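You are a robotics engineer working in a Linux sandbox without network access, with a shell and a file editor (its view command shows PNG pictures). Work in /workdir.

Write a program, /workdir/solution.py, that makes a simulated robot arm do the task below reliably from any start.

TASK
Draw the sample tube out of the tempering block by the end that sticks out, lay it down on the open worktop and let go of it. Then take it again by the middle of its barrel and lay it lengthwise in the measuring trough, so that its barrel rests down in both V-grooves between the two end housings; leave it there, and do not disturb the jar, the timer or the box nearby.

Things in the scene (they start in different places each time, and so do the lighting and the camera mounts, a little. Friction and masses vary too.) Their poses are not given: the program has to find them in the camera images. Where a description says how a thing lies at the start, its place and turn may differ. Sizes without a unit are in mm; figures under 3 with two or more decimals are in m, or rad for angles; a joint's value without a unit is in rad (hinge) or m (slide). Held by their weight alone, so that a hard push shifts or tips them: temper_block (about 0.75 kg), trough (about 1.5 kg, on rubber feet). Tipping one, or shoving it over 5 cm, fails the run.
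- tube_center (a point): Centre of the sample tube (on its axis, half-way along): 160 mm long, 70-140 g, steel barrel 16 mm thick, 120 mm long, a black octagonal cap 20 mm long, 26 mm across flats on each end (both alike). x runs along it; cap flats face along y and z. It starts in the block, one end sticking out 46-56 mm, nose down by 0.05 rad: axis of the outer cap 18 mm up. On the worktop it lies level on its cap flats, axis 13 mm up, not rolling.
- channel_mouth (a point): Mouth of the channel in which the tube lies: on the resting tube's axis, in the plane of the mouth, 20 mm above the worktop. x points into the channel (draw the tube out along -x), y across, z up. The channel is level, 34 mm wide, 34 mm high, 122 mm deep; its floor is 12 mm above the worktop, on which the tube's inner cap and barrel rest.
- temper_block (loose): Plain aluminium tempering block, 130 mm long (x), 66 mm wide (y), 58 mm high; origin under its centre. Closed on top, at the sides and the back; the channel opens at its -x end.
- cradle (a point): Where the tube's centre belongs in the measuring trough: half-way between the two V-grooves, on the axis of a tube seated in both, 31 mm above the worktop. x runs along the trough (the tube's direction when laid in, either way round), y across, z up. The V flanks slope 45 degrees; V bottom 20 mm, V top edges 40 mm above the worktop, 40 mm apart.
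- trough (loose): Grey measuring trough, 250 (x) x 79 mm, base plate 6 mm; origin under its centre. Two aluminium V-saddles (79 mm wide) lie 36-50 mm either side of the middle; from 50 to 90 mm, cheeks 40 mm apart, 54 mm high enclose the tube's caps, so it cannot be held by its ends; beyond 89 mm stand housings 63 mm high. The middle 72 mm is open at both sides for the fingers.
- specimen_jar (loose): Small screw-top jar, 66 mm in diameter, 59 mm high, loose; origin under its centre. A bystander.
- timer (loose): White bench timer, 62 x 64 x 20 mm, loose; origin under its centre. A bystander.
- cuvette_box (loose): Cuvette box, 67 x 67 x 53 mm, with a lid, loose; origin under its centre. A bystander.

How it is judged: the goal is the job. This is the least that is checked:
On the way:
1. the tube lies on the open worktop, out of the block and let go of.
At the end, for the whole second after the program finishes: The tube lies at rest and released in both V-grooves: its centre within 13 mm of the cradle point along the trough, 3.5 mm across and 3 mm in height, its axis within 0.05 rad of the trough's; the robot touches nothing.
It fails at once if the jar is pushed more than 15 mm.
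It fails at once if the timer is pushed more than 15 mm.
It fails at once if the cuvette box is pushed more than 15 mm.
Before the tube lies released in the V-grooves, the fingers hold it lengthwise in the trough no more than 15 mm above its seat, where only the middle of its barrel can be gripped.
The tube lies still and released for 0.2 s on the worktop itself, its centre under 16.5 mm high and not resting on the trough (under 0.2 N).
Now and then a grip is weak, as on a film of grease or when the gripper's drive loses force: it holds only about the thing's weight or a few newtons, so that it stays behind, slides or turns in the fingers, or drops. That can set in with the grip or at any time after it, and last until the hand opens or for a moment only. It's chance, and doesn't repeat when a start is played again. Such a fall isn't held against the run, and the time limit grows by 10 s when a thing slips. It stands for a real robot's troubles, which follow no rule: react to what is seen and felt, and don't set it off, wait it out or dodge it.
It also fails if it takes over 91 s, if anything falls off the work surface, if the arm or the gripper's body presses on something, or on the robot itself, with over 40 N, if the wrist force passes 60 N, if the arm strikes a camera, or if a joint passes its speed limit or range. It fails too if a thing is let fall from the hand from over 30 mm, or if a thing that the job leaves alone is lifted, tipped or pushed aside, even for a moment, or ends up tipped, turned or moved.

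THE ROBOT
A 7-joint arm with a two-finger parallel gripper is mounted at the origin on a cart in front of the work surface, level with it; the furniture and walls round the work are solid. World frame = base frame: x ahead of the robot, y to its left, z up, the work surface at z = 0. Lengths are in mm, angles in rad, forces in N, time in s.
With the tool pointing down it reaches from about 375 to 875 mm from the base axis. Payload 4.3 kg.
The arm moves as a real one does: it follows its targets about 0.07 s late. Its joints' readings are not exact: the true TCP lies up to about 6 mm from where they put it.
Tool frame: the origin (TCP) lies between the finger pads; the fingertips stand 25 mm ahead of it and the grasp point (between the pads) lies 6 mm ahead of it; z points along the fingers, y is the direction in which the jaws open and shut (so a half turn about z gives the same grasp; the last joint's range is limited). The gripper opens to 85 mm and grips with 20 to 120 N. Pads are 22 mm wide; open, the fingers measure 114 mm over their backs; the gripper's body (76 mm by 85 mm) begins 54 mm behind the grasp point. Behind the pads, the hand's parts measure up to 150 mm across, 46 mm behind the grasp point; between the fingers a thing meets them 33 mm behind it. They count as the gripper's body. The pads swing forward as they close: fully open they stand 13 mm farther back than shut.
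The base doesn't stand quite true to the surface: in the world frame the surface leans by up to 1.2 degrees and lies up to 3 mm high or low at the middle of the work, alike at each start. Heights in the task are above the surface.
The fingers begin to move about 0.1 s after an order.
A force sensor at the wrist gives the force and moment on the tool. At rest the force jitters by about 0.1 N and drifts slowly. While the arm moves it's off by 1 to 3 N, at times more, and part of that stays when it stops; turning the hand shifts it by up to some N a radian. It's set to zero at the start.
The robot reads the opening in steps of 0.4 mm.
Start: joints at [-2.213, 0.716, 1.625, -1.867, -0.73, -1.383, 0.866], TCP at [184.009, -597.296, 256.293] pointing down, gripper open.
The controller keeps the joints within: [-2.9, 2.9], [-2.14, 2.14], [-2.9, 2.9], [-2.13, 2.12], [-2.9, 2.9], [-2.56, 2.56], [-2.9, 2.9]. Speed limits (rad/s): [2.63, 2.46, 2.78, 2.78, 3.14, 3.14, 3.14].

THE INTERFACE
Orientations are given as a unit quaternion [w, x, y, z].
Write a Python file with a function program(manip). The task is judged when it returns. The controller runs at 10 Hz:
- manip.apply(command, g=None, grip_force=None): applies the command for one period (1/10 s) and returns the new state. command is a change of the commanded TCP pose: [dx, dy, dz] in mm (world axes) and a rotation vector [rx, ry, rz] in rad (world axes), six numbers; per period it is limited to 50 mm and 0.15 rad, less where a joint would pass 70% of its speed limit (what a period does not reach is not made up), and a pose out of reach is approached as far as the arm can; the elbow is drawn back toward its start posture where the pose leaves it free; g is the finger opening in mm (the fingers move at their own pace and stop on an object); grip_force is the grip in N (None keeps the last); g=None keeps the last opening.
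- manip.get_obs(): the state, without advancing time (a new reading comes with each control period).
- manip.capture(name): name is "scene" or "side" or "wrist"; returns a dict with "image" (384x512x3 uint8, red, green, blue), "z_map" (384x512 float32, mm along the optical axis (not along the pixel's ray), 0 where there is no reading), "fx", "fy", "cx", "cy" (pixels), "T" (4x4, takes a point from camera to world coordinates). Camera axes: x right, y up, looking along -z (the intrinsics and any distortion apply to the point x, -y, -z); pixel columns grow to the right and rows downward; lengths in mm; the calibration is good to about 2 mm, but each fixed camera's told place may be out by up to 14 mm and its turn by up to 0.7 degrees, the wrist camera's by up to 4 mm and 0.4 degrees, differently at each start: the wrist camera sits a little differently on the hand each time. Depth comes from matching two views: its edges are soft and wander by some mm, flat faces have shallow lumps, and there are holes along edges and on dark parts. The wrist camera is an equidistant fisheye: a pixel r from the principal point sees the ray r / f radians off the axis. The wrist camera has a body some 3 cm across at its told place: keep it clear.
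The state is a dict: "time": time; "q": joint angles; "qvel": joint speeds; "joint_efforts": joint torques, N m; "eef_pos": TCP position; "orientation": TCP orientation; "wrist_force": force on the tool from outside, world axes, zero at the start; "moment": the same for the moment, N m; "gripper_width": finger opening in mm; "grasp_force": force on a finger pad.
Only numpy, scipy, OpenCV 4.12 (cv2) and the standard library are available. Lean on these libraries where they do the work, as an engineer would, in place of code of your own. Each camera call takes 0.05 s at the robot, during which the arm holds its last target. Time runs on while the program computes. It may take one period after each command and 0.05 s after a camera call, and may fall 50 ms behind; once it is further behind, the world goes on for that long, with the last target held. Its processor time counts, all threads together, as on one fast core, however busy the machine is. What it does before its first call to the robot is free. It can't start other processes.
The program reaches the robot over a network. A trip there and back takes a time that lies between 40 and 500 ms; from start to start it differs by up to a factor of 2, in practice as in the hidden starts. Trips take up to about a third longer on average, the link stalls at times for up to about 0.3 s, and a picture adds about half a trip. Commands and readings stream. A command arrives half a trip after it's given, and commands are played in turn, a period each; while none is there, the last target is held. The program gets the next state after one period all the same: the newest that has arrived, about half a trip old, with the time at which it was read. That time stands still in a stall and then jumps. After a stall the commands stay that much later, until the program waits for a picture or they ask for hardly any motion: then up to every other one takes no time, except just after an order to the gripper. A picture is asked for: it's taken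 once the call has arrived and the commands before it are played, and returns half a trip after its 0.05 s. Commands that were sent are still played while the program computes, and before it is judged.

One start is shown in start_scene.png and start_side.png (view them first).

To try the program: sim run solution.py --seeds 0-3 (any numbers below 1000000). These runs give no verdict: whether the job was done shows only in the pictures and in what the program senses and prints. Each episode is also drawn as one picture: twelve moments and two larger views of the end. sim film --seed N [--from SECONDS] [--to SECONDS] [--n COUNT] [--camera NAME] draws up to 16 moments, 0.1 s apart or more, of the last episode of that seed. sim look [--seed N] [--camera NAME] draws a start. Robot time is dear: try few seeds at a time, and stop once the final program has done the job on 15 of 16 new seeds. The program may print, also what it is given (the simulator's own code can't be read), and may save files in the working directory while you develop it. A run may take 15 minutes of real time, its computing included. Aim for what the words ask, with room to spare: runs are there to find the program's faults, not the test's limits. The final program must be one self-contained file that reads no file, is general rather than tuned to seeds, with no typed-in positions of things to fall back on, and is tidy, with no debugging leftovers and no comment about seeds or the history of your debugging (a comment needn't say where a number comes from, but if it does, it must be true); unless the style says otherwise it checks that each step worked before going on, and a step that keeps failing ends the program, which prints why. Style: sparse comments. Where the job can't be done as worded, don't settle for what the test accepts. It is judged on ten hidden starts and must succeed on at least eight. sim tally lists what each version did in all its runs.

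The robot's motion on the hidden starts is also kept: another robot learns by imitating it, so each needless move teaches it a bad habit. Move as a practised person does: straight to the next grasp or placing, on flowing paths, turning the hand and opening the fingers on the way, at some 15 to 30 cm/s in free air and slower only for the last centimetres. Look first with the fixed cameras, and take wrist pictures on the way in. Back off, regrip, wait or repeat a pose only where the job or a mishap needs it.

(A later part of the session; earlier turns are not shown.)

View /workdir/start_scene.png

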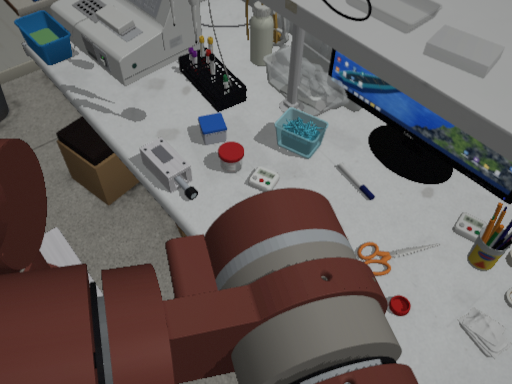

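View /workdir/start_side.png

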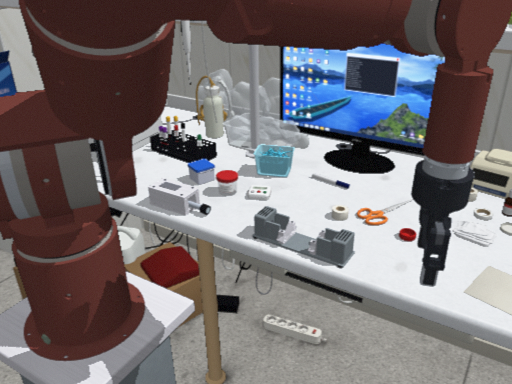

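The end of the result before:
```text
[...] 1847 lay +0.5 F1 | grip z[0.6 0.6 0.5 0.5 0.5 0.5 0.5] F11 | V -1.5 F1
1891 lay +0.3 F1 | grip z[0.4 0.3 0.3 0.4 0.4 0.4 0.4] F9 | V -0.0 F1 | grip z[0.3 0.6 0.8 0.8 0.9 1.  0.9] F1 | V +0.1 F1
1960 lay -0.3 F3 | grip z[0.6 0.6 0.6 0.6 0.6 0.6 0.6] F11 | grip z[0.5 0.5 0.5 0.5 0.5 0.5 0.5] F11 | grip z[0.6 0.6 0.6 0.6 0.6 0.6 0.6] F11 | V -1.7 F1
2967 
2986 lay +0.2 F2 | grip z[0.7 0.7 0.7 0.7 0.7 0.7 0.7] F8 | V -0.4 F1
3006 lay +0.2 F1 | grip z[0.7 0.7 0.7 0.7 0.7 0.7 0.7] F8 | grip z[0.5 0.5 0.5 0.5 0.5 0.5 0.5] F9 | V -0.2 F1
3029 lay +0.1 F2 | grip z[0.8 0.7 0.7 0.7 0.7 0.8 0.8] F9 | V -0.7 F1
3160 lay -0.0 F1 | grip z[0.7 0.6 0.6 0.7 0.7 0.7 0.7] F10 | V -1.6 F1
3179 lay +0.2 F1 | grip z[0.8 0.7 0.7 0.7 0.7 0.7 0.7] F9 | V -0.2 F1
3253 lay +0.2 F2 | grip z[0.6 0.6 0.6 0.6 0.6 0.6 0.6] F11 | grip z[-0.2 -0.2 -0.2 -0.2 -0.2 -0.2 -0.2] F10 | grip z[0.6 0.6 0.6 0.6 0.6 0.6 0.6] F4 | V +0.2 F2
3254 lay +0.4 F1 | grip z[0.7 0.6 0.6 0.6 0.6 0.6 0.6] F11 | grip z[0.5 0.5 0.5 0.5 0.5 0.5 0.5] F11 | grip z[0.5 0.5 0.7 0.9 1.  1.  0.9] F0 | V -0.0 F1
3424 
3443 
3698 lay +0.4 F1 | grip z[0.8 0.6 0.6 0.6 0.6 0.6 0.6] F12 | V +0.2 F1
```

```bash
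cd /workdir && cat -n solution.py
```

```bash
cd /workdir && cat devtail.py ed.py mg.py lg.py; sim tally | tail -30
```

```text
     1	"""Draw the sample tube out of its block, lay it down, regrip it and seat it in the trough.
     2	
     3	Poses are 4x4 matrices in the world frame, lengths are in mm. The block's x axis points out of
     4	its mouth; the tube's and the trough's x axes point toward the hand's camera side.
     5	"""
     6	import itertools
     7	
     8	import cv2
     9	import numpy as np
    10	from numpy.linalg import inv, norm
    11	from scipy.optimize import least_squares
    12	from scipy.spatial import cKDTree
    13	from scipy.spatial.transform import Rotation
    14	
    15	PERIOD = 0.1
    16	BLEND = np.array([1, 3, 4, 4, 3, 1]) / 16
    17	FAST, BRISK, DRAW, SLOW, CAREFUL, CREEP = 260, 170, 110, 50, 40, 18
    18	TURN_RATE = 0.9
    19	REACH = (385, 860)
    20	LAST_JOINT_LIMIT = 2.75
    21	JOINT_SPEEDS = np.array([2.63, 2.46, 2.78, 2.78, 3.14, 3.14, 3.14])
    22	
    23	TUBE_END, CAP_AT, CAP, BARREL = 80, 70, 26, 16
    24	MOUTH, DRAW_HEIGHT, REST_HEIGHT, SEAT_HEIGHT = 65, 29, 13, 31.3
    25	CAP_DEPTH, BARREL_DEPTH = 14, 15.5  # tube axis ahead of the TCP
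    26	RELEASE_GAP = 2.0  # the arm is too stiff, and the link too slow, to press the tube down
    27	CARRY_HEIGHT, SEARCH_HEIGHT = 120, 190
    28	GRIP_FORCE, BUMP_FORCE = 25, 15
    29	SQUEEZE = 1.6  # no more, so that fingers that have lost the tube do not shut and strike it
    30	MARGIN = 6
    31	MAX_STEPS = 8
    32	
    33	CELL = 5.0
    34	GRID_ORIGIN, GRID_SHAPE = np.array([150.0, -850.0]), (170, 340)
    35	DOWN = np.diag([1.0, -1.0, -1.0, 1.0])
    36	
    37	
    38	class Failure(Exception):
    39	    """The job cannot go on."""
    40	
    41	
    42	class Mishap(Exception):
    43	    """A step did not work and may be tried again."""
    44	
    45	
    46	class Bump(Mishap):
    47	    """The hand or the tube met something."""
    48	
    49	
    50	# Geometry
    51	
    52	def pose(x=0.0, y=0.0, z=0.0, yaw=0.0, pitch=0.0):
    53	    cy, sy, cp, sp = np.cos(yaw), np.sin(yaw), np.cos(pitch), np.sin(pitch)
    54	    return np.array([[cy * cp, -sy, cy * sp, x], [sy * cp, cy, sy * sp, y],
    55	                     [-sp, 0, cp, z], [0, 0, 0, 1]])
    56	
    57	
    58	def to_world(frame, points):
    59	    return points @ frame[:3, :3].T + frame[:3, 3]
    60	
    61	
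    62	def to_local(frame, points):
    63	    return (points - frame[:3, 3]) @ frame[:3, :3]
    64	
    65	
    66	def yaw_of(frame):
    67	    return np.arctan2(frame[1, 0], frame[0, 0])
    68	
    69	
    70	def pitch_of(frame):
    71	    return -np.arcsin(np.clip(frame[2, 0], -1, 1))
    72	
    73	
    74	def wrap(angle):
    75	    return (angle + np.pi) % (2 * np.pi) - np.pi
    76	
    77	
    78	def raised(frame, dz):
    79	    return pose(z=dz) @ frame
    80	
    81	
    82	def offset_between(start, goal):
    83	    """Translation and rotation vector, in world axes."""
    84	    return np.r_[goal[:3, 3] - start[:3, 3], Rotation.from_matrix(goal[:3, :3] @ start[:3, :3].T).as_rotvec()]
    85	
    86	
    87	def offset_by(start, offset):
    88	    frame = pose(*(start[:3, 3] + offset[:3]))
    89	    frame[:3, :3] = Rotation.from_rotvec(offset[3:]).as_matrix() @ start[:3, :3]
    90	    return frame
    91	
    92	
    93	def along_tube(xs):
    94	    return np.outer(xs, [1.0, 0, 0])
    95	
    96	
    97	def box_distance(p, low, high):
    98	    q = np.maximum(np.subtract(low, p), p - high)
    99	    return norm(np.maximum(q, 0), axis=-1) + np.minimum(q.max(axis=-1), 0)
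   100	
   101	
   102	def block_distance(p):
   103	    return np.maximum(box_distance(p, (-MOUTH, -33, -50), (MOUTH, 33, 58)),
   104	                      -box_distance(p, (-57, -17, 12), (200, 17, 46)))
   105	
   106	
   107	def trough_distance(p):
   108	    p = np.concatenate([np.abs(p[..., :2]), p[..., 2:]], axis=-1)
   109	    groove = (p[..., 2] - 20 - p[..., 1]) / np.sqrt(2)
   110	    saddle = np.maximum(box_distance(p, (36, -30, -50), (50, 30, 40)), groove)
   111	    return np.minimum.reduce([saddle, box_distance(p, (36, 25, -50), (50, 39.5, 26)),
   112	                              box_distance(p, (-125, -35, -50), (125, 35, 6)),
   113	                              box_distance(p, (50, 20, -50), (90, 26, 54)),
   114	                              box_distance(p, (89, -29.5, -50), (122, 29.5, 63))])
   115	
   116	
   117	def tube_distance(p):
   118	    q = np.stack([np.abs(p[..., 0]), np.hypot(p[..., 1], p[..., 2])], axis=-1)
   119	    return np.minimum(box_distance(q, (-70, -8), (70, 8)),
   120	                      box_distance(q, (60, -13.3), (TUBE_END, 13.3)))
   121	
   122	
   123	def hand_outline(opening):
   124	    """Points on the fingers and the underside of the hand, in the tool frame."""
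   125	    half = opening / 2
   126	    sections = [(24.5, 11, 0, 7), (15, 11, 0, 12), (0, 11, 0, 12), (-15, 12, 0, 13), (-20, 14, 0, 24),
   127	                (-25, 14, 0, 31), (-32, 14, -half, 35), (-40, 18, -half, 40), (-48, 42, -half, 44)]
   128	    return np.array([(x, side * (half + y), z) for z, wide, inner, outer in sections
   129	                     for x in np.linspace(-wide, wide, 5) for y in np.linspace(inner, outer, 4)
   130	                     for side in (-1, 1)])
   131	
   132	
   133	def tube_outline():
   134	    rings = [(x, 14) for x in (-80, -70, -60, 60, 70, 80)] + [(x, 8) for x in range(-50, 51, 10)]
   135	    return np.array([(x, r * np.cos(a), r * np.sin(a)) for x, r in rings for a in np.arange(8) * np.pi / 4])
   136	
   137	
   138	def leaving_channel(line, depth, swing, tilt):
   139	    """The tube with its inner end this deep, angled by these shares of the channel's play."""
   140	    offset = max(-3, 3 - 0.3 * depth)
   141	    slope = 10.5 / max(depth, 35)
   142	    return (line @ pose(MOUTH - depth, swing * offset, DRAW_HEIGHT + tilt * offset,
   143	                        np.arctan(swing * slope), -np.arctan(tilt * slope)) @ pose(TUBE_END))
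   144	
   145	
   146	# Perception
   147	
   148	def cells(points):
   149	    return np.floor((points[..., :2] - GRID_ORIGIN) / CELL).astype(int)
   150	
   151	
   152	def raster(points):
   153	    ij = cells(points)
   154	    ij = ij[((ij >= 0) & (ij < GRID_SHAPE)).all(axis=1)]
   155	    grid = np.zeros(GRID_SHAPE, np.uint8)
   156	    grid[ij[:, 0], ij[:, 1]] = 1
   157	    return grid
   158	
   159	
   160	def shortfall(distances, points, wanted):
   161	    """By how much a set of points comes nearer than wanted, on a distance map."""
   162	    ij = np.clip(cells(points), 0, np.array(GRID_SHAPE) - 1)
   163	    return np.maximum(wanted - distances[ij[..., 0], ij[..., 1]].min(axis=-1), 0)
   164	
   165	
   166	def thinned(points, count):
   167	    return points[np.random.default_rng(0).permutation(len(points))[:count]]
   168	
   169	
   170	def one_per_voxel(points, size):
   171	    return points[np.unique(np.floor(points / size) @ [1, 2e3, 4e6], return_index=True)[1]]
   172	
   173	
   174	def unproject(shot, fisheye):
   175	    """Camera-frame points of the pixels with a reading, their colours, and which are off edges."""
   176	    depth = shot["z_map"]
   177	    rows, cols = np.nonzero(depth > 0)
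   178	    x, y = (cols - shot["cx"]) / shot["fx"], (rows - shot["cy"]) / shot["fy"]
   179	    if fisheye:
   180	        angle = np.maximum(np.hypot(x, y), 1e-9)
   181	        stretch = np.tan(angle) / angle
   182	        x, y = x * stretch, y * stretch
   183	    z = depth[rows, cols]
   184	    step = cv2.dilate(depth, None) - cv2.erode(np.where(depth > 0, depth, np.float32(1e6)), None)
   185	    return (np.column_stack([x * z, -y * z, -z]), shot["image"][rows, cols],
   186	            step[rows, cols] < 0.025 * z)
   187	
   188	
   189	def mount_error(shot, mount, opening):
   190	    """Shift of the wrist camera's readings in the tool frame, from how it sees the open fingers."""
   191	    points = to_world(mount, unproject(shot, True)[0])
   192	    x, y, z = points[points[:, 2] < 30].T
   193	
   194	    def middle(values):
   195	        if len(values) < 30:
   196	            raise Failure("the wrist camera does not see the fingers")
   197	        return np.median(values)
   198	
   199	    at_pads = (z > -18) & (z < 2)
   200	    dy = np.mean([middle(y[at_pads & (np.abs(x) < 6) & (np.abs(side * y - opening / 2) < 7)])
   201	                  for side in (-1, 1)])
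   202	    out = np.abs(y - dy) - opening / 2
   203	    dx = middle(x[at_pads & (out > 2) & (out < 5.5) & (np.abs(x - 11) < 7)]) - 11
   204	    above_link = z - (1.09 * out - 51.6)  # the inner links' slanting faces
   205	    on_link = (x - dx > -8) & (x - dx < 10) & (out > -14) & (out < 1)
   206	    dz = 0.0
   207	    for window in (8, 4, 3):
   208	        dz = middle(above_link[on_link & (np.abs(above_link - dz) < window)])
   209	    return np.array([dx, dy, dz])
   210	
   211	
   212	class View:
   213	    """A depth picture as world points, with the worktop's plane fitted to it."""
   214	
   215	    def __init__(self, shot, camera, hand=None, opening=0):
   216	        points, colours, smooth = unproject(shot, hand is not None)
   217	        points = to_world(camera, points)
   218	        self.eye = camera[:3, 3]
   219	        if hand is None:
   220	            radius = norm(points[:, :2], axis=1)
   221	            keep = near = (radius > REACH[0] - 60) & (radius < REACH[1] + 90)
   222	        else:
   223	            x, y, z = to_local(hand, points).T
   224	            keep = ((z > 30) | ((np.abs(x) > 25) & (z > -35))
   225	                    | ((np.abs(y) < opening / 2 - 3) & (z > -25)))
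   226	            near = keep & (norm(points[:, :2] - self.eye[:2], axis=1) < 230)
   227	        self.plane = self.fit_plane(points[near & (np.abs(points[:, 2]) < 35)])
   228	        self.points, self.smooth = points[keep], smooth[keep]
   229	        self.heights = self.height(self.points)
   230	        red, green, blue = colours[keep].T.astype(np.float32)
   231	        bright = np.maximum(np.maximum(red, green), blue)
   232	        self.grey = bright - np.minimum(np.minimum(red, green), blue) < 0.25 * bright + 10
   233	
   234	    @staticmethod
   235	    def fit_plane(points):
   236	        if len(points) < 500:
   237	            raise Failure("the worktop is not in view")
   238	        points = thinned(points, 5000)
   239	        design = np.column_stack([points[:, :2], np.ones(len(points))])
   240	        plane = np.array([0, 0, np.median(points[:, 2])])
   241	        for tolerance in (15, 10, 6, 4, 3, 2.5, 2.5):
   242	            inliers = np.abs(design @ plane - points[:, 2]) < tolerance
   243	            plane = np.linalg.lstsq(design[inliers], points[inliers, 2], rcond=None)[0]
   244	        return plane
   245	
   246	    def height(self, points):
   247	        return points[..., 2] - points[..., :2] @ self.plane[:2] - self.plane[2]
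   248	
   249	    def standing(self, xy, yaw):
   250	        """The level frame on the worktop at xy."""
   251	        up = np.array([-self.plane[0], -self.plane[1], 1])
   252	        up /= norm(up)
   253	        side = np.cross(up, [np.cos(yaw), np.sin(yaw), 0])
   254	        side /= norm(side)
   255	        frame = np.eye(4)
   256	        frame[:3] = np.column_stack([np.cross(side, up), side, up,
   257	                                     [*xy, np.dot(xy, self.plane[:2]) + self.plane[2]]])
   258	        return frame
   259	
   260	    def under(self, frame):
   261	        return self.standing(frame[:2, 3], yaw_of(frame))
   262	
   263	    def band(self, low, high):
   264	        return (self.heights > low) & (self.heights < high)
   265	
   266	    def layers(self):
   267	        """Top-down maps of tall grey things, low things, and places with nothing sought."""
   268	        tall = self.band(45, 72) & self.grey
   269	        other = self.band(-6, 6) | self.band(80, 150) | (self.band(14, 150) & ~self.grey)
   270	        return np.dstack([raster(self.points[mask & self.smooth])
   271	                          for mask in (tall, self.band(14, 40), other)]).astype(np.float32)
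   272	
   273	
   274	def block_template(x, y):
   275	    body = (np.abs(x) < MOUTH) & (y < 33)
   276	    ring = (np.abs(x) < 90) & (y < 55) & ~((np.abs(x) < 72) & (y < 40))
   277	    tube = (x > 75) & (x < 115) & (y < 13)
   278	    front = (x > 72) & (x < 135) & (y < 45) & ~((x < 125) & (y < 20))
   279	    return [1.0 * body - ring, 2.0 * tube - front, 0.5 * front - 2.0 * body - tube]
   280	
   281	
   282	def half_trough_template(x, y):
   283	    body = (x > 45) & (x < 122) & (y < 33)
   284	    ring = (x > 0) & (x < 150) & (y < 62) & ~((x > 32) & (x < 130) & (y < 44))
   285	    saddle = (x > 32) & (x < 90) & (y < 40)
   286	    gap = (x > 0) & (x < 30) & (y < 40)
   287	    return [1.0 * body - ring, 0.5 * saddle - 0.5 * ring, 0.5 * gap - 2.0 * body]
   288	
   289	
   290	def detect(view, template, two_halves=False):
   291	    """Score and pose of the best top-down match of a template."""
   292	    layers, size, turns = view.layers(), 30, 36
   293	    u, v = np.mgrid[-size:size + 1, -size:size + 1] * CELL
   294	    yaws = np.arange(turns) * 2 * np.pi / turns
   295	    scores = []
   296	    for c, s in zip(np.cos(yaws), np.sin(yaws)):
   297	        weights = np.dstack(template(u * c + v * s, np.abs(v * c - u * s))).astype(np.float32)
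   298	        scores.append(cv2.matchTemplate(layers, weights, cv2.TM_CCORR))
   299	    scores = np.array(scores)
   300	    if two_halves:
   301	        scores = np.minimum(scores[:turns // 2], scores[turns // 2:])
   302	    k, i, j = np.unravel_index(scores.argmax(), scores.shape)
   303	    return scores[k, i, j], view.standing(GRID_ORIGIN + (np.array([i, j]) + size + 0.5) * CELL, yaws[k])
   304	
   305	
   306	def fit_body(view, distance, guess, scale, spread, ignore=None):
   307	    """Fit a thing standing on the worktop near a guess; None if it does not explain the view."""
   308	    guess = view.under(guess)
   309	
   310	    def nearby(mask):
   311	        points = view.points[mask]
   312	        p = to_local(guess, thinned(points[norm(points - guess[:3, 3], axis=1) < 170], 12000))
   313	        if ignore is not None:
   314	            p = p[tube_distance(to_local(inv(guess) @ ignore, p)) > 6]
   315	        return p[distance(p) < spread + 10]
   316	
   317	    def misfit(x, sample):
   318	        return distance(to_local(pose(x[0], x[1], 0, x[2]), sample))
   319	
   320	    def cost(x, count):
   321	        """Points off the thing's surface count against it, and so does worktop seen inside it."""
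   322	        return (np.minimum(np.abs(misfit(x, body[:count])), 8).sum()
   323	                + np.clip(-misfit(x, worktop[:count]), 0, 8).sum())
   324	
   325	    def refined(x, f_scale, count):
   326	        sample = body[:count][misfit(x, body[:count]) < 10]
   327	        return least_squares(misfit, x, args=(sample,), loss="cauchy", f_scale=f_scale,
   328	                             x_scale=(1, 1, 0.01), ftol=1e-4, max_nfev=20).x
< truncated lines 329-646 >
...lf.manip.capture(name) for name in ("scene", "side")]]
   647	
   648	    def approach_block(self):
   649	        """Swing round the base to above the cap and measure the block and the tube from there."""
   650	        start, goal = self.arm.target, self.block @ pose(MOUTH + 58, 0, 148) @ DOWN
   651	        legs = []
   652	        for s in np.linspace(0, 1, 9)[1:-1]:
   653	            x, y, z = (1 - s) * start[:3, 3] + s * goal[:3, 3]
   654	            out = ((1 - s) * norm(start[:2, 3]) + s * norm(goal[:2, 3])) / np.hypot(x, y)
   655	            yaw = yaw_of(start) + s * wrap(yaw_of(goal) - yaw_of(start))
   656	            legs.append((pose(x * out, y * out, z, yaw) @ DOWN, FAST))
   657	        self.arm.move(*legs, (goal, FAST))
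   658	
   659	        self.view = self.arm.look()[0]
   660	        self.block = fit_body(self.view, block_distance, self.block, 0.8, spread=40)
   661	        if self.block is None:
   662	            raise Failure("the wrist camera does not find the block")
   663	        if self.trough is None:  # the arm may have hidden it
   664	            self.trough, self.far_view = locate_trough(self.survey())
   665	        if self.trough is None:
   666	            raise Failure("the fixed cameras do not show the trough")
   667	        # The block, seen by both, shows how far the fixed camera is out.
   668	        far = self.far_view
   669	        far_block = fit_body(far, block_distance, self.block, 2.5, spread=32)
   670	        shift = np.zeros(3) if far_block is None else (self.block - far_block)[:3, 3]
   671	        self.trough = self.view.under(pose(*shift) @ self.trough)
   672	        self.afar = [far.points[mask] + shift for mask in (far.band(-6, 6), far.band(14, 100) & far.smooth)]
   673	        self.tube = self.block @ pose(MOUTH - 29, 0, 21.5, pitch=0.05)
   674	        if not self.measure_tube():
   675	            self.find_tube()
   676	
   677	    def refit(self, distance, known, ignore=None):
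   678	        """A thing's pose from the last view, or None if the view does not show it well."""
   679	        if norm(known[:2, 3] - self.arm.target[:2, 3]) > 220:
   680	            return None
   681	        return fit_body(self.view, distance, known, 0.8, spread=24, ignore=ignore)
   682	
   683	    def measure_tube(self):
   684	        """Update the tube's pose from the last view, starting from where it should be."""
   685	        self.loose = loose_points(self.view, self.block, self.trough)
   686	        tube, support = fit_tube(self.loose, self.tube)
   687	        tube = tube if support else search_tube(self.view, self.loose)
   688	        if tube is not None:
   689	            self.tube = tube
   690	        return tube is not None
   691	
   692	    def find_tube(self):
   693	        """Rise with open fingers and look for the tube round where it was last."""
   694	        arm = self.arm
   695	        last = self.view.standing(self.tube[:2, 3], yaw_of(arm.target))
   696	        by_trough = norm(last[:2, 3] - self.trough[:2, 3]) < 230  # it may lie on top of it
   697	        first = SEARCH_HEIGHT - 30 if by_trough else CARRY_HEIGHT - 10
   698	        for dx, height in ((0, first), (100, SEARCH_HEIGHT), (-130, SEARCH_HEIGHT)):
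   699	            lift = first - 10 - self.view.height(arm.target[:3, 3])
   700	            if arm.state["gripper_width"] < CAP + 3:
   701	                arm.release(round(arm.state["gripper_width"]) + 18)
   702	            legs = [(raised(arm.target, lift), BRISK)] if lift > 0 else []
   703	            arm.move(*legs, (last @ pose(dx, 0, height) @ DOWN, FAST), guarded=False)
   704	            self.view = arm.look()[0]
   705	            block, trough = self.refit(block_distance, self.block), self.refit(trough_distance, self.trough)
   706	            self.block = self.block if block is None else block
   707	            self.trough = self.trough if trough is None else trough
   708	            if self.measure_tube():
   709	                return
   710	        raise Failure("the tube is nowhere to be seen")
   711	
   712	    def tube_in_block(self):
   713	        ends = to_local(self.block, to_world(self.tube, along_tube([-TUBE_END, TUBE_END])))
   714	        return any(abs(x) < MOUTH and abs(y) < 17 and z < 46 for x, y, z in ends)
   715	
   716	    def tube_on_worktop(self):
   717	        caps = self.view.height(to_world(self.tube, along_tube([-CAP_AT, CAP_AT])))
   718	        return np.abs(caps - REST_HEIGHT).max() < 3
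   719	
   720	    def tube_seated(self):
   721	        tube = inv(self.trough @ pose(z=SEAT_HEIGHT)) @ self.tube
   722	        return (np.abs(tube[:3, 3]) < (10, 2.5, 2)).all() and norm(tube[1:3, 0]) < 0.035
   723	
   724	    def take(self, tube, hand, opening, width):
   725	        arm = self.arm
   726	        legs = [(hand @ pose(z=-25), BRISK), (hand @ pose(z=-5), SLOW * 1.5), (hand, CREEP * 1.5)]
   727	        aside = norm(to_local(hand, arm.target[:3, 3])[:2])
   728	        turn = abs(wrap(yaw_of(hand) - yaw_of(arm.target)))
   729	        above = self.view.height(arm.target[:3, 3]) - self.view.height(hand[:3, 3])
   730	        if aside + 80 * turn > 8:
   731	            legs.insert(0, (hand @ pose(z=-np.clip(above, 45, 75)), BRISK))
   732	        arm.move(*legs, opening=opening)
   733	        arm.grip(width)
   734	        self.in_hand = inv(hand) @ tube
   735	
   736	    def holding_at(self, tube):
   737	        return tube @ inv(self.in_hand)
   738	
   739	    def measure_in_hand(self):
   740	        """Look at the held tube and note how it sits in the fingers; returns its pose or None."""
   741	        self.view, hand = self.arm.look()
   742	        points = loose_points(self.view, self.block, self.trough)
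   743	        points = points[np.abs(to_local(hand, points)[:, 1]) < 20]
   744	        grip = hand @ pose(z=BARREL_DEPTH)
   745	        for turn in (0, 0.25, -0.25, 0.5, -0.5, 0.8, -0.8, 1.1, -1.1):
   746	            guess = grip @ pose(pitch=turn) @ inv(grip) @ hand @ self.in_hand
   747	            tube, support = fit_tube(points, guess)
   748	            if support:
   749	                self.in_hand = inv(hand) @ tube
   750	                return tube
   751	        return None
   752	
   753	    def set_down(self, goal, gap=RELEASE_GAP):
   754	        """Lower the tube to goal and let go of it."""
   755	        arm, hand = self.arm, self.holding_at(raised(goal, gap))
   756	        above = arm.target[2, 3] - hand[2, 3]
   757	        legs = [(raised(hand, dz), speed) for dz, speed in ((55, DRAW), (22, DRAW), (5, SLOW))
   758	                if above > dz + 2]
   759	        try:
   760	            arm.move(*legs, (hand, CREEP))
   761	        except Bump:
   762	            if arm.target[2, 3] - hand[2, 3] > 13:
   763	                raise
   764	        arm.release(arm.held_width + 18)
   765	        self.tube, self.in_hand = goal, None
   766	
   767	    def lay_on_worktop(self, seen):
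   768	        """Set the tube down with the hand level; if it has tilted, the worktop rights it."""
   769	        centre, axis = (DOWN @ self.in_hand)[:3, 3], (DOWN @ self.in_hand)[:3, 0]
   770	        along = centre[0] / axis[0]
   771	        depth = max(along * axis[2] - centre[2], CAP_DEPTH - 1)
   772	        self.in_hand = DOWN @ pose(along, 0, -depth)
   773	        place = self.view.under(self.arm.target) @ pose(along, 0, REST_HEIGHT)
   774	        self.set_down(place, RELEASE_GAP if seen else 8)
   775	
   776	    def look_at_middle(self, rise):
   777	        """Lift the open fingers clear of the laid tube and look at it from over its middle."""
   778	        over = self.tube @ pose(z=BARREL_DEPTH + rise) @ DOWN
   779	        self.arm.move((raised(self.arm.target, rise - 8), BRISK), (over, BRISK), guarded=False)
   780	        self.view = self.arm.look()[0]
   781	
   782	    def plan_draw(self):
   783	        """The tube's pose as it will be held, the hand's pose and opening, and the hand's legs."""
   784	        tube = inv(self.block) @ self.tube
   785	        tube = tube if tube[0, 0] > 0 else tube @ pose(yaw=np.pi)
   786	        line = self.block
   787	        if abs(yaw_of(tube)) > 0.06:  # mostly out already, and askew
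   788	            at_mouth = to_world(tube, along_tube([(MOUTH - tube[0, 3]) / tube[0, 0]]))[0]
   789	            line = self.block @ pose(*at_mouth[:2], yaw=yaw_of(tube)) @ pose(-MOUTH)
   790	        x, y, z = to_local(line, to_world(self.block @ tube, along_tube([CAP_AT])))[0]
   791	        held = line @ pose(x, y, z, pitch=np.clip(pitch_of(tube), 0.03, 0.12)) @ pose(-CAP_AT)
   792	        grip = pose(CAP_AT, 0, CAP_DEPTH + max(0, 15 - z)) @ DOWN
   793	
   794	        room = Room(self.view, self.loose, self.afar, self.tube, self.block, self.trough)
   795	        opening = next((w for w in (CAP + 18, CAP + 13)
   796	                        if room.gap([held @ grip], hand_outline(w)) > MARGIN), CAP + 9)
   797	        outline = np.vstack([tube_outline(), to_world(grip, hand_outline(CAP))])
   798	        way = room.way_out(line, MOUTH + TUBE_END + CAP_AT - x, outline)
   799	        least_turn = min(self.arm.state["q"][6] + 0.2 - LAST_JOINT_LIMIT, 0)
   800	        self.spot = self.view.under(room.spot_near(line @ pose(MOUTH + TUBE_END + 26), least_turn))
   801	
   802	        # Lift it off the channel's floor before levelling it.
   803	        legs = [(raised(held @ pose(8), 3.5), SLOW)] + way
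   804	        legs += room.way_across(way[-1][0], self.spot @ pose(z=DRAW_HEIGHT), outline)
   805	        return held, held @ grip, opening, [(frame @ grip, speed) for frame, speed in legs]
   806	
   807	    def draw_out(self):
   808	        held, hand, opening, legs = self.plan_draw()
   809	        self.take(held, hand, opening, CAP)
   810	        self.arm.move(*legs)
   811	        self.lay_on_worktop(self.measure_in_hand() is not None)
   812	
   813	    def pick_up(self):
   814	        """Grip the tube as near its middle as there is room for the fingers."""
   815	        base = self.arm.facing(self.view.under(self.tube))
   816	        centre, axis = (inv(base) @ self.tube)[:3, 3], (inv(base) @ self.tube)[:3, 0]
   817	        slope = -np.arctan(axis[2] / axis[0])
   818	        tube = base @ pose(*centre, pitch=slope)
   819	        others = cKDTree(self.loose[tube_distance(to_local(tube, self.loose)) > 6])
   820	        for along in (0, 8, -8, 16, -16, 28, -28, 42, -42, CAP_AT, -CAP_AT):
   821	            width = CAP if abs(along) == CAP_AT else BARREL
   822	            for depth, spare in itertools.product((BARREL_DEPTH, BARREL_DEPTH + 4), (22, 10)):
   823	                hand = (tube @ pose(along, pitch=np.clip(slope, -0.35, 0.35) - slope)
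   824	                        @ pose(z=depth) @ DOWN)
   825	                outline = to_world(hand, hand_outline(width + spare))
   826	                gap = min(self.view.height(outline).min(), others.query(outline)[0].min() - 2,
   827	                          block_distance(to_local(self.block, outline)).min(),
   828	                          trough_distance(to_local(self.trough, outline)).min())
   829	                if gap > 2.5 and REACH[0] - 10 < norm(hand[:2, 3]) < REACH[1]:
   830	                    return self.take(tube, hand, width + spare, width)
   831	        raise Failure("the tube lies where the fingers cannot get at it")
   832	
   833	    def carry_to(self, place):
   834	        """Lift the tube clear of everything and bring the hand over a place on the worktop."""
   835	        arm = self.arm
   836	        lift = CARRY_HEIGHT - 10 - self.view.height(arm.target[:3, 3])
   837	        legs = [(raised(arm.target, max(lift, 55)), BRISK)] if lift > 0 else []
   838	        arm.move(*legs, (place @ pose(z=CARRY_HEIGHT) @ DOWN, FAST), lifting=True)
   839	
   840	    def lay_aside(self):
   841	        self.carry_to(self.arm.facing(self.spot) @ pose(-(DOWN @ self.in_hand)[0, 3]))
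   842	        self.lay_on_worktop(self.measure_in_hand() is not None)
   843	
   844	    def gripped_at_middle(self):
   845	        held = DOWN @ self.in_hand
   846	        return abs(held[0, 3]) < 18 and abs(pitch_of(held)) < 0.3
   847	
   848	    def seat(self):
   849	        """Carry the tube to the trough and lower it in; False if it sits badly in the fingers."""
   850	        self.trough = self.arm.facing(self.trough)
   851	        self.carry_to(self.trough)
   852	        tube = self.measure_in_hand()
   853	        if tube is None or not self.gripped_at_middle():
   854	            return False
   855	        trough = self.refit(trough_distance, self.trough, ignore=tube)
   856	        if trough is None:
   857	            raise Mishap("the wrist camera does not find the trough")
   858	        self.trough = trough
   859	        self.set_down(self.trough @ pose(z=SEAT_HEIGHT))
   860	        return True
   861	
   862	    def next_step(self):
   863	        """Do what the tube's present state calls for and look at the result; True when seated."""
   864	        in_trough = False
   865	        if not self.arm.held_width and self.tube_in_block():
   866	            self.draw_out()
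   867	        else:
   868	            if not self.arm.held_width:
   869	                self.has_rested |= self.tube_on_worktop()
   870	                self.pick_up()
   871	            in_trough = self.has_rested and self.gripped_at_middle() and self.seat()
   872	            if not in_trough:
   873	                self.lay_aside()
   874	        self.look_at_middle(60 if in_trough else 42)
   875	        if not self.measure_tube():
   876	            raise Mishap("the tube is not where it was laid")
   877	        return in_trough and self.tube_seated()
   878	
   879	    def recover(self):
   880	        """Keep hold of a tube that is in the air; otherwise let go and find it."""
   881	        arm = self.arm
   882	        if self.in_hand is not None:
   883	            self.tube = arm.measured() @ self.in_hand
   884	        if arm.held_width and self.view.height(arm.target[:3, 3]) > 50 and not self.tube_in_block():
   885	            return
   886	        arm.held_width = self.in_hand = None
   887	        self.find_tube()
   888	
   889	    def run(self):
   890	        self.approach_block()
   891	        for _ in range(MAX_STEPS):
   892	            try:
   893	                if self.next_step():
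   894	                    return
   895	            except Mishap as mishap:
   896	                print(f"{self.arm.state['time']:.1f} s: {mishap}")
   897	                self.recover()
   898	        raise Failure("the tube is still not seated after repeated tries")
   899	
   900	
   901	def program(manip):
   902	    try:
   903	        Job(manip).run()
   904	        print("Done: the tube lies in both V-grooves.")
   905	    except (Failure, Mishap) as reason:
   906	        print(f"Stopped: {reason}.")
```

```text

import os, pickle
np.set_printoptions(precision=1,suppress=True,linewidth=200)
def S(T):return np.r_[T[:3,3],yaw_of(T)*100,pitch_of(T)*100]
class Spy:
    def __init__(s,m):
        s.m=m;s.f=open(f'/workdir/runs/r_{os.getpid()}.pkl','wb',buffering=0);s.job=None
    def put(s,*a):s.f.write(pickle.dumps(a))
    def get_obs(s):return s.m.get_obs()
    def capture(s,n):
        c=s.m.capture(n);s.put('pic',n,c,s.m.get_obs());return c
    def apply(s,c,g=None,grip_force=None):
        o=s.m.apply(c,g=g,grip_force=grip_force);s.put('step',c,g,grip_force,o);return o
SPY=[None]
def note(*a):
    t=' '.join(str(x) for x in (round(SPY[0].m.get_obs()['time'],1),)+a);print(t);SPY[0].put('note',t)
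def _wrap(cls,name,fn):
    old=getattr(cls,name)
    def new(self,*a,**k):
        r=old(self,*a,**k);fn(self,r);return r
    setattr(cls,name,new)
_wrap(Job,'approach_block',lambda j,r:note('block',S(j.block),'trough',S(j.trough),'mount',j.arm.mount[:3,3]))
_wrap(Job,'measure_tube',lambda j,r:note('tube',r,'lvl',S(inv(j.view.under(j.tube))@j.tube)[[2,4]],'blk',S(inv(j.block)@j.tube),'trough',S(inv(j.trough)@j.tube),'spot',None if j.spot is None else S(inv(j.spot)@j.tube)))
_wrap(Job,'refit',lambda j,r:note('refit',None if r is None else S(r)))
_wrap(Job,'draw_out',lambda j,r:note('spot',S(inv(j.block)@j.spot),S(j.spot)))
_wrap(Arm,'grip',lambda a,r:note('grip',round(a.state['gripper_width'],1),round(a.state['grasp_force'],1),'err',S(inv(a.target@DOWN)@a.measured()@DOWN),a.state['wrist_force']))
_wrap(Job,'measure_in_hand',lambda j,r:note('inhand',r is not None,S(DOWN@j.in_hand),S(DOWN@j.in_hand@pose(70))[:3]))
_wrap(Job,'plan_draw',lambda j,r:note('plan open',r[2],'legs',len(r[3]),[s for _,s in r[3]],S(inv(j.block)@r[3][6][0]@DOWN) if len(r[3])>6 else ''))
_prog=program
def program(m):
    SPY[0]=Spy(m);print(os.getpid());_prog(SPY[0]);SPY[0].capture('scene');SPY[0].capture('side')
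class Ed:
    def __init__(s,f='solution.py'):s.f=f;s.s=open(f).read()
    def rep(s,a,b):
        assert s.s.count(a)==1,(s.s.count(a),a);s.s=s.s.replace(a,b)
    def between(s,a,b,new):
        i=s.s.index(a);j=s.s.index(b,i);s.s=s.s[:i]+new+s.s[j:]
    def save(s):open(s.f,'w').write(s.s)
from lg import *
import glob
from scipy.spatial.transform import Rotation as Ro
for f in sys.argv[1:] or sorted(glob.glob('runs/r_*'))[6:]:
    L=load(f.split('_')[-1].split('.')[0]);p=None;R=[]
    for e in L:
        if e[0]=='pic' and e[3]['time']<2.5:p=e[3]['eef_pos'].copy()
        if e[0]=='step':p=p+e[1][:3];R.append((p,e[2],e[4]))
    out=[]
    for i in range(8,len(R)-12):
        g,gp=R[i][1],R[i-1][1]
        if g in(34,44) and gp is None and R[i][2]['grasp_force']>15 and R[i-6][0][2]>R[i][0][2]+1:
            W=[r[2] for r in R[i:i+8] if r[2]['grasp_force']>5];y=Ro.from_quat(np.roll(W[0]['orientation'],-1)).apply([0,1,0])
            m=min((o['eef_pos']-R[i][0])[2]-(abs((o['eef_pos']-R[i][0])@y) if g==34 else 0) for o in W)
            out.append(f"{'V' if g==34 else 'lay'} {m:+.1f} F{max(np.linalg.norm(o['wrist_force']) for o in W):.0f}")
        if g==14.4 and gp!=14.4 and gp is not None:
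            W=[r[2] for r in R[i:i+14]];z=[o['eef_pos'][2]-R[i-1][0][2] for o in W];k=next((n for n,o in enumerate(W) if o['grasp_force']>10),None)
            if k:out.append(f"grip z{np.array(z[k-3:k+4])} F{max(o['wrist_force'][2] for o in W):.0f}")
    print(f[7:11],' | '.join(out))
import pickle,sys,numpy as np
np.set_printoptions(precision=1,suppress=True,linewidth=200)
def load(p):
    f=open(f'runs/r_{p}.pkl','rb');L=[]
    while True:
        try:L.append(pickle.load(f))
        except Exception:return L
if __name__=='__main__':
    t0,t1=map(float,sys.argv[2:4]);p=None
    for e in load(sys.argv[1]):
        if e[0]=='pic':
            if p is None or e[3]['time']<2:p=e[3]['eef_pos'].copy()
            if t0<e[3]['time']<t1:print('PIC',e[1],round(e[3]['time'],2))
        if e[0]=='step':
            p=p+e[1][:3];o=e[4]
            if t0<o['time']<t1:print(f"{o['time']:.2f}",p,o['eef_pos'],f"v{np.linalg.norm(e[1][:3])*10:.0f}",e[2],e[3],f"w{o['gripper_width']:.1f} gf{o['grasp_force']:.1f}",o['wrist_force'])
versions 1-6: 16 runs
version 7, dev.py: 1 runs, on seeds 3; peak wrist force 9 N, highest fall 1 mm, largest shift of a thing to be left alone 0 mm
version 8, dev.py: 1 runs, on seeds 4; peak wrist force 51 N, highest fall 7 mm, largest shift of a thing to be left alone 0 mm
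version 9, dev.py: 1 runs, on seeds 5; peak wrist force 11 N, highest fall 11 mm, largest shift of a thing to be left alone 0 mm
version 10, dev.py: 1 runs, on seeds 6; peak wrist force 8 N, highest fall 3 mm, largest shift of a thing to be left alone 0 mm
version 11, dev.py: 1 runs, on seeds 7; peak wrist force 10 N, highest fall 0 mm, largest shift of a thing to be left alone 80 mm
version 12, dev.py: 4 runs, on seeds 4,7,45,66; peak wrist force 72 N, highest fall 0 mm, largest shift of a thing to be left alone 2 mm
version 13, dev.py: 2 runs, on seeds 4,7; peak wrist force 10 N, highest fall 0 mm, largest shift of a thing to be left alone 0 mm
version 14, dev.py: 2 runs, on seeds 8-9; peak wrist force 11 N, highest fall 48 mm, largest shift of a thing to be left alone 0 mm
version 15, solution.py: 4 runs, on seeds 100-103; peak wrist force 11 N, highest fall 0 mm, largest shift of a thing to be left alone 0 mm
version 16, dev.py: 2 runs, on seeds 101,103; peak wrist force 1 N, highest fall 0 mm, largest shift of a thing to be left alone 0 mm
version 17, solution.py as it stands: 4 runs, on seeds 200-203; peak wrist force 56 N, highest fall 1 mm, largest shift of a thing to be left alone 0 mm
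version 18, dev.py: 1 runs, on seeds 201; peak wrist force 11 N, highest fall 0 mm, largest shift of a thing to be left alone 0 mm
```

```bash
cd /workdir && sed -n 328,648p solution.py
```

```text
                             x_scale=(1, 1, 0.01), ftol=1e-4, max_nfev=20).x

    body, worktop = nearby(view.band(10, 70) & view.grey), nearby(view.band(-4, 3))
    if len(body) < 100:
        return None
    offsets = np.arange(-spread, spread + 1, 8)
    starts = sorted(itertools.product(offsets, offsets, [0.0]), key=lambda x: cost(x, 300))[:3]
    x = refined(min((refined(x, 3 * scale, 500) for x in starts), key=lambda x: cost(x, 1000)), scale, 3000)
    gaps = misfit(x, body)
    if (np.sum(np.abs(gaps) < 2.5 * scale) < 0.75 * np.sum(gaps < 10)
            or np.sum(misfit(x, worktop) < -4) > 0.05 * len(body)):
        return None
    return guess @ pose(x[0], x[1], 0, x[2])


def locate(views, template, distance, least_score, two_halves=False):
    """A thing's pose in the fixed view that shows it best, and that view; None if none does."""
    score, guess, view = max(((*detect(v, template, two_halves), v) for v in views), key=lambda m: m[0])
    if score < least_score:
        return None, None
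    fitted = fit_body(view, distance, guess, 2.5, spread=8)
    return guess if fitted is None else fitted, view


def locate_block(views):
    return locate(views, block_template, block_distance, 150)


def locate_trough(views):
    return locate(views, half_trough_template, trough_distance, 70, two_halves=True)


def loose_points(view, block, trough):
    """Points above the worktop that belong to neither the block nor the trough."""
    points = view.points[view.band(11, 220) & view.smooth]
    points = one_per_voxel(points[norm(points[:, :2] - view.eye[:2], axis=1) < 380], 1.5)
    for frame, distance in ((block, block_distance), (trough, trough_distance)):
        points = points[distance(to_local(frame, points)) > 3]
    return points


def fit_tube(points, guess, slide=30):
    """Fit the tube near a guess; returns its pose and support, which is 0 if it is not there."""
    p = to_local(guess, points)
    p = thinned(p[(np.hypot(p[:, 1], p[:, 2]) < 28) & (np.abs(p[:, 0]) < TUBE_END + slide + 10)], 1500)
    if len(p) < 60:
        return guess, 0

    def misfit(x):
        return tube_distance(to_local(pose(*x), p))

    x = min(([s, 0.0, 0, 0, 0] for s in np.arange(-slide, slide + 1, 5)),
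            key=lambda start: np.minimum(np.abs(misfit(start)), 5).sum())
    for f_scale in (2.5, 0.7):
        x = least_squares(misfit, x, loss="cauchy", f_scale=f_scale,
                          x_scale=(1, 1, 1, 0.01, 0.01), ftol=1e-4, max_nfev=20).x
    tube = guess @ pose(*x)
    p = to_local(tube, points)
    gaps = tube_distance(p)
    along = np.abs(p[np.abs(gaps) < 1.5, 0])
    found = (np.sum(along > 60) > 30 and np.sum(along < 57) > 30
             and len(along) > 0.75 * np.sum(gaps < 7))
    return tube, len(along) if found else 0


def search_tube(view, points):
    """Look for the tube anywhere among the points, trying slender lines of them first."""
    p = one_per_voxel(points, 4)
    if len(p) < 20:
        return None
    rng, tree, lines = np.random.default_rng(0), cKDTree(p), []
    for a in p[rng.integers(len(p), size=500)]:
        near = p[tree.query_ball_point(a, 150)] - a
        ends = near[(norm(near, axis=1) > 20) & (norm(near, axis=1) < 70)]
        if len(ends):
            axis = ends[rng.integers(len(ends))]
            axis = axis / norm(axis)
            along = near @ axis
            off = norm(near - np.outer(along, axis), axis=1)
            core = off < 12
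            around = (off > 18) & (off < 30) & (along > along[core].min()) & (along < along[core].max())
            lines.append((core.sum() - 1.5 * around.sum(), a + near[core]))
    best, most, tried = None, 0, []
    for _, members in sorted(lines, key=lambda line: -line[0]):
        centre = members.mean(axis=0)
        if len(members) < 12 or any(norm(centre - other) < 15 for other in tried):
            continue
        tried.append(centre)
        axis = np.linalg.svd(members - centre, full_matrices=False)[2][0]
        guess = pose(*(centre - [0, 0, 7]), np.arctan2(axis[1], axis[0]), -np.arcsin(axis[2]))
        tube, support = fit_tube(points, guess, slide=70)
        if support > most and view.height(to_world(tube, along_tube([-CAP_AT, CAP_AT]))).min() > 9:
            best, most = tube, support
        if len(tried) == 8:
            break
    return best


class Room:
    """The free space in front of the block."""

    def __init__(self, view, loose, afar, tube, block, trough):
        self.block, self.trough = block, trough
        far_worktop, far_things = afar
        apart = np.minimum(tube_distance(to_local(tube, loose)), block_distance(to_local(block, loose)))
        things = one_per_voxel(loose[apart > 9], 2)
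        things = things[cKDTree(things).query_ball_point(things, 6, return_length=True) > 8]
        heights = view.height(things)
        self.columns = cKDTree(np.vstack([things[heights > drop] - [0, 0, drop] for drop in range(0, 100, 4)]),
                               balanced_tree=False, compact_nodes=False)

        centres = (np.stack(np.indices(GRID_SHAPE), axis=-1) + 0.5) * CELL + GRID_ORIGIN
        low = np.dstack([centres, np.zeros(GRID_SHAPE)])
        solid = ((raster(things) > 0) | (block_distance(to_local(block, low)) < 0)
                 | (trough_distance(to_local(trough, low)) < 4))
        in_view = cv2.dilate(raster(view.points[view.band(-4, 100)]), None)
        solid |= (raster(far_things) > in_view) & (block_distance(to_local(block, low)) > 60)
        below, rise = view.heights < -10, view.height(view.eye)
        beyond_edge = view.eye + (view.points[below] - view.eye) * (rise / (rise - view.heights[below, None]))
        known = raster(np.vstack([view.points[view.band(-4, 100)], far_worktop]))
        known = cv2.morphologyEx(known, cv2.MORPH_CLOSE, np.ones((5, 5), np.uint8)) > 0
        self.to_things, self.to_edge = (CELL * cv2.distanceTransform(free.astype(np.uint8), cv2.DIST_L2, 5)
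                                        for free in (~solid, (known | solid) & (raster(beyond_edge) == 0)))

    def gap(self, frames, outline, with_block=False):
        """The least distance to anything of an outline placed at each of the frames."""
        points = np.vstack([to_world(frame, outline) for frame in frames])
        return min(self.columns.query(points, distance_upper_bound=20)[0].min() - 1.5,
                   trough_distance(to_local(self.trough, points)).min() - 4,
                   block_distance(to_local(self.block, points)).min() if with_block else np.inf)

    def way_out(self, line, depth, outline):
        """The tube's legs on the straightest way out that keeps the margin, or else most of it."""
        shares = (0, 0.4, 0.7, 1, 1.2)
        options = itertools.product(shares + tuple(-s for s in shares[1:]), shares, (26, 16, 8))

        def cost(option):
            swing, tilt, clear = option
            end = to_world(leaving_channel(line, -clear, swing, tilt), along_tube([CAP_AT]))
            return abs(swing) + 1.2 * tilt - clear / 50 + shortfall(self.to_edge, end, 45) / 60

        most, best = -np.inf, None
        for swing, tilt, clear in sorted(options, key=cost):
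            way = [leaving_channel(line, d, swing, tilt) for d in (70, 50, 35, 20, 0, -clear)
                   if d < depth - 15 or d < 0]
            gap = self.gap(way, outline)
            if gap > most + 0.5:
                speeds = [CAREFUL if swing or tilt else DRAW] * len(way)
                speeds[-1] = speeds[-1] if clear > 20 else CAREFUL
                most, best = gap, list(zip(way, speeds))
            if gap >= MARGIN:
                break
        if most < 1:
            raise Failure("there is no room to draw the tube out without touching something")
        return best

    def way_across(self, start, goal, outline):
        """The tube's legs to over its place: low if there is room, or else over everything."""
        x, y, _ = to_local(start, goal[:3, 3])
        for corners in ([], [start @ pose(0, y)], [start @ pose(x)]):
            stops = [start] + corners + [goal]
            sweep = [offset_by(a, s * offset_between(a, b)) for a, b in zip(stops, stops[1:])
                     for s in np.linspace(0, 1, 13)[1:]]
            if self.gap(sweep, outline, with_block=True) > MARGIN:
                return [(frame, SLOW if corners else DRAW) for frame in stops[1:]]
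        return [(raised(start, 70), DRAW), (raised(goal, 75), BRISK), (goal, DRAW)]

    def spot_near(self, drawn, least_turn):
        """The nearest place to a drawn tube's with room for the tube and both grips."""
        axis = along_tube(np.linspace(-CAP_AT, CAP_AT, 9))
        fingers = np.array([(x, y, 0.0) for x in (0, CAP_AT / 2, CAP_AT) for y in (-33, 33)])
        turns = np.arange(max(-10, np.ceil(least_turn / 0.15)), 11) * 0.15
        shifts = np.stack(np.meshgrid(np.arange(-30, 251, 10), np.arange(-160, 161, 10), turns), -1).reshape(-1, 3)
        dx, dy, turn = shifts.T[..., None]

        def placed(points):
            x = dx + np.cos(turn) * points[:, 0] - np.sin(turn) * points[:, 1]
            y = dy + np.sin(turn) * points[:, 0] + np.cos(turn) * points[:, 1]
            return to_world(drawn, np.stack([x, y, 0 * x], axis=-1))

        axis, fingers = placed(axis), placed(fingers)
        crowded = np.maximum(shortfall(self.to_things, axis, 30), shortfall(self.to_things, fingers, 25))
        outlying = np.maximum(shortfall(self.to_edge, axis, 45),
                              REACH[0] + 15 - norm(axis[:, 4:, :2], axis=-1).min(axis=1))
        cost = 30 * crowded + 8 * outlying + norm(shifts[:, :2], axis=1) + 120 * np.abs(shifts[:, 2])
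        cost[(crowded > 1) | (outlying > 15)] = np.inf
        if np.isinf(cost.min()):
            raise Failure("there is no open place on the worktop to lay the tube")
        x, y, yaw = shifts[cost.argmin()]
        return drawn @ pose(x, y, 0, yaw)


# Robot

class Arm:
    def __init__(self, manip):
        self.manip = manip
        shot = manip.capture("wrist")
        self.state = manip.get_obs()
        self.target = self.measured()
        told = inv(self.target) @ shot["T"]
        self.camera_to_hand = inv(told)
        self.mount = pose(*-mount_error(shot, told, self.state["gripper_width"])) @ told
        self.held_width, self.gripped_at, self.strained = None, None, False
        self.idle_force = self.state["wrist_force"]

    def measured(self):
        frame = pose(*self.state["eef_pos"])
        frame[:3, :3] = Rotation.from_quat(np.roll(self.state["orientation"], -1)).as_matrix()
        return frame

    def look(self):
        shot = self.manip.capture("wrist")
        self.state = self.manip.get_obs()
        hand = shot["T"] @ self.camera_to_hand
        if self.strained or norm(hand[:3, 3] - self.target[:3, 3]) > 9:
            # The controller may have cut a command short: take up the pose it really holds.
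            for _ in range(5):
                self.step()
            self.target, self.strained = self.measured(), False
        if not self.held_width:
            self.idle_force = self.state["wrist_force"]
        self.check_grip()
        return View(shot, hand @ self.mount, hand, self.state["gripper_width"]), hand

    def step(self, target=None, opening=None):
        target = self.target if target is None else target
        self.state = self.manip.apply(offset_between(self.target, target), g=opening, grip_force=GRIP_FORCE)
        self.target = target
        self.strained |= (np.abs(self.state["qvel"]) > 0.63 * JOINT_SPEEDS).any()

    def path(self, legs):
        """Poses, one a period, along straight (pose, speed) legs with the corners blended."""
        knots = np.array([np.zeros(6)] + [offset_between(self.target, goal) for goal, _ in legs])
        spans = [max(norm(d[:3]) / speed, norm(d[3:]) / TURN_RATE, 1e-3)
                 for d, (_, speed) in zip(np.diff(knots, axis=0), legs)]
        times = np.r_[0, np.cumsum(spans)]
        ticks = np.linspace(0, times[-1], int(np.ceil(times[-1] / PERIOD)) + 1)
        offsets = [np.cumsum(np.convolve(np.diff(np.interp(ticks, times, k)), BLEND)) for k in knots.T]
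        return [offset_by(self.target, offset) for offset in np.transpose(offsets)]

    def load(self):
        return self.state["wrist_force"] - self.idle_force

    def move(self, *legs, opening=None, guarded=True, lifting=False):
        """Follow the legs, stopping if the tube is lost or the hand meets something."""
        limit = BUMP_FORCE + norm(self.load())
        for frame in self.path(legs):
            self.step(frame, opening)
            self.check_grip()
            if lifting and frame[2, 3] < self.gripped_at + 15 and self.state["grasp_force"] < GRIP_FORCE / 2:
                self.held_width = None
                raise Mishap("the grip has gone too weak to lift the tube")
            if guarded and norm(self.load()) > limit:
                self.step(pose(*(4 * self.load() / norm(self.load()))) @ self.measured())
                raise Bump("the hand met something")

    def empty(self, width):
        return self.state["grasp_force"] < 0.3 and self.state["gripper_width"] < width - SQUEEZE / 2

    def check_grip(self):
        if self.held_width and self.empty(self.held_width):
            self.held_width = None
            raise Mishap("the tube slipped out of the fingers")

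    def close(self, width):
        """Close on a part of this width; returns the force on the pads."""
        for i in range(25):
            before = self.state
            # The pads swing forward as they close: rise a little so as not to press.
            self.step(raised(self.target, 0.2 * (i < 4)), width - SQUEEZE)
            now = self.state["gripper_width"]
            if (self.state["time"] > before["time"] and now < width + 3
                    and (abs(now - before["gripper_width"]) < 0.2
                         or self.state["grasp_force"] > 0.75 * GRIP_FORCE)):
                if self.empty(width):
                    break
                return self.state["grasp_force"]
        raise Mishap("the fingers did not close on the tube")

    def grip(self, width):
        for _ in range(3):
            if self.close(width) > GRIP_FORCE / 2:
                self.held_width, self.gripped_at = width, self.target[2, 3]
                return
            print(f"{self.state['time']:.1f} s: the grip is weak")
            self.release(width + 12)
        raise Mishap("the grip stays weak")

    def release(self, opening):
        self.held_width = None
        for _ in range(25):
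            self.step(opening=opening)
            if self.state["gripper_width"] > opening - 8:
                return
        raise Failure("the fingers do not open")

    def facing(self, frame):
        """The frame or its half turn, whichever the last joint reaches with less turning."""
        def cost(option):
            turn = wrap(yaw_of(option) - yaw_of(self.target))
            return abs(turn) + 10 * (abs(self.state["q"][6] - turn) > LAST_JOINT_LIMIT)
        return min(frame, frame @ pose(yaw=np.pi), key=cost)


class Job:
    def __init__(self, manip):
        self.manip = manip
        views = self.survey()
        self.block = locate_block(views)[0]
        if self.block is None:
            raise Failure("the fixed cameras do not show the block")
        self.trough, self.far_view = locate_trough(views)
        self.arm = Arm(manip)
        self.view = self.afar = self.loose = self.tube = self.spot = self.in_hand = None
        self.has_rested = False

    def survey(self):
        return [View(shot, shot["T"]) for shot in [self.manip.capture(name) for name in ("scene", "side")]]

    def approach_block(self):
```

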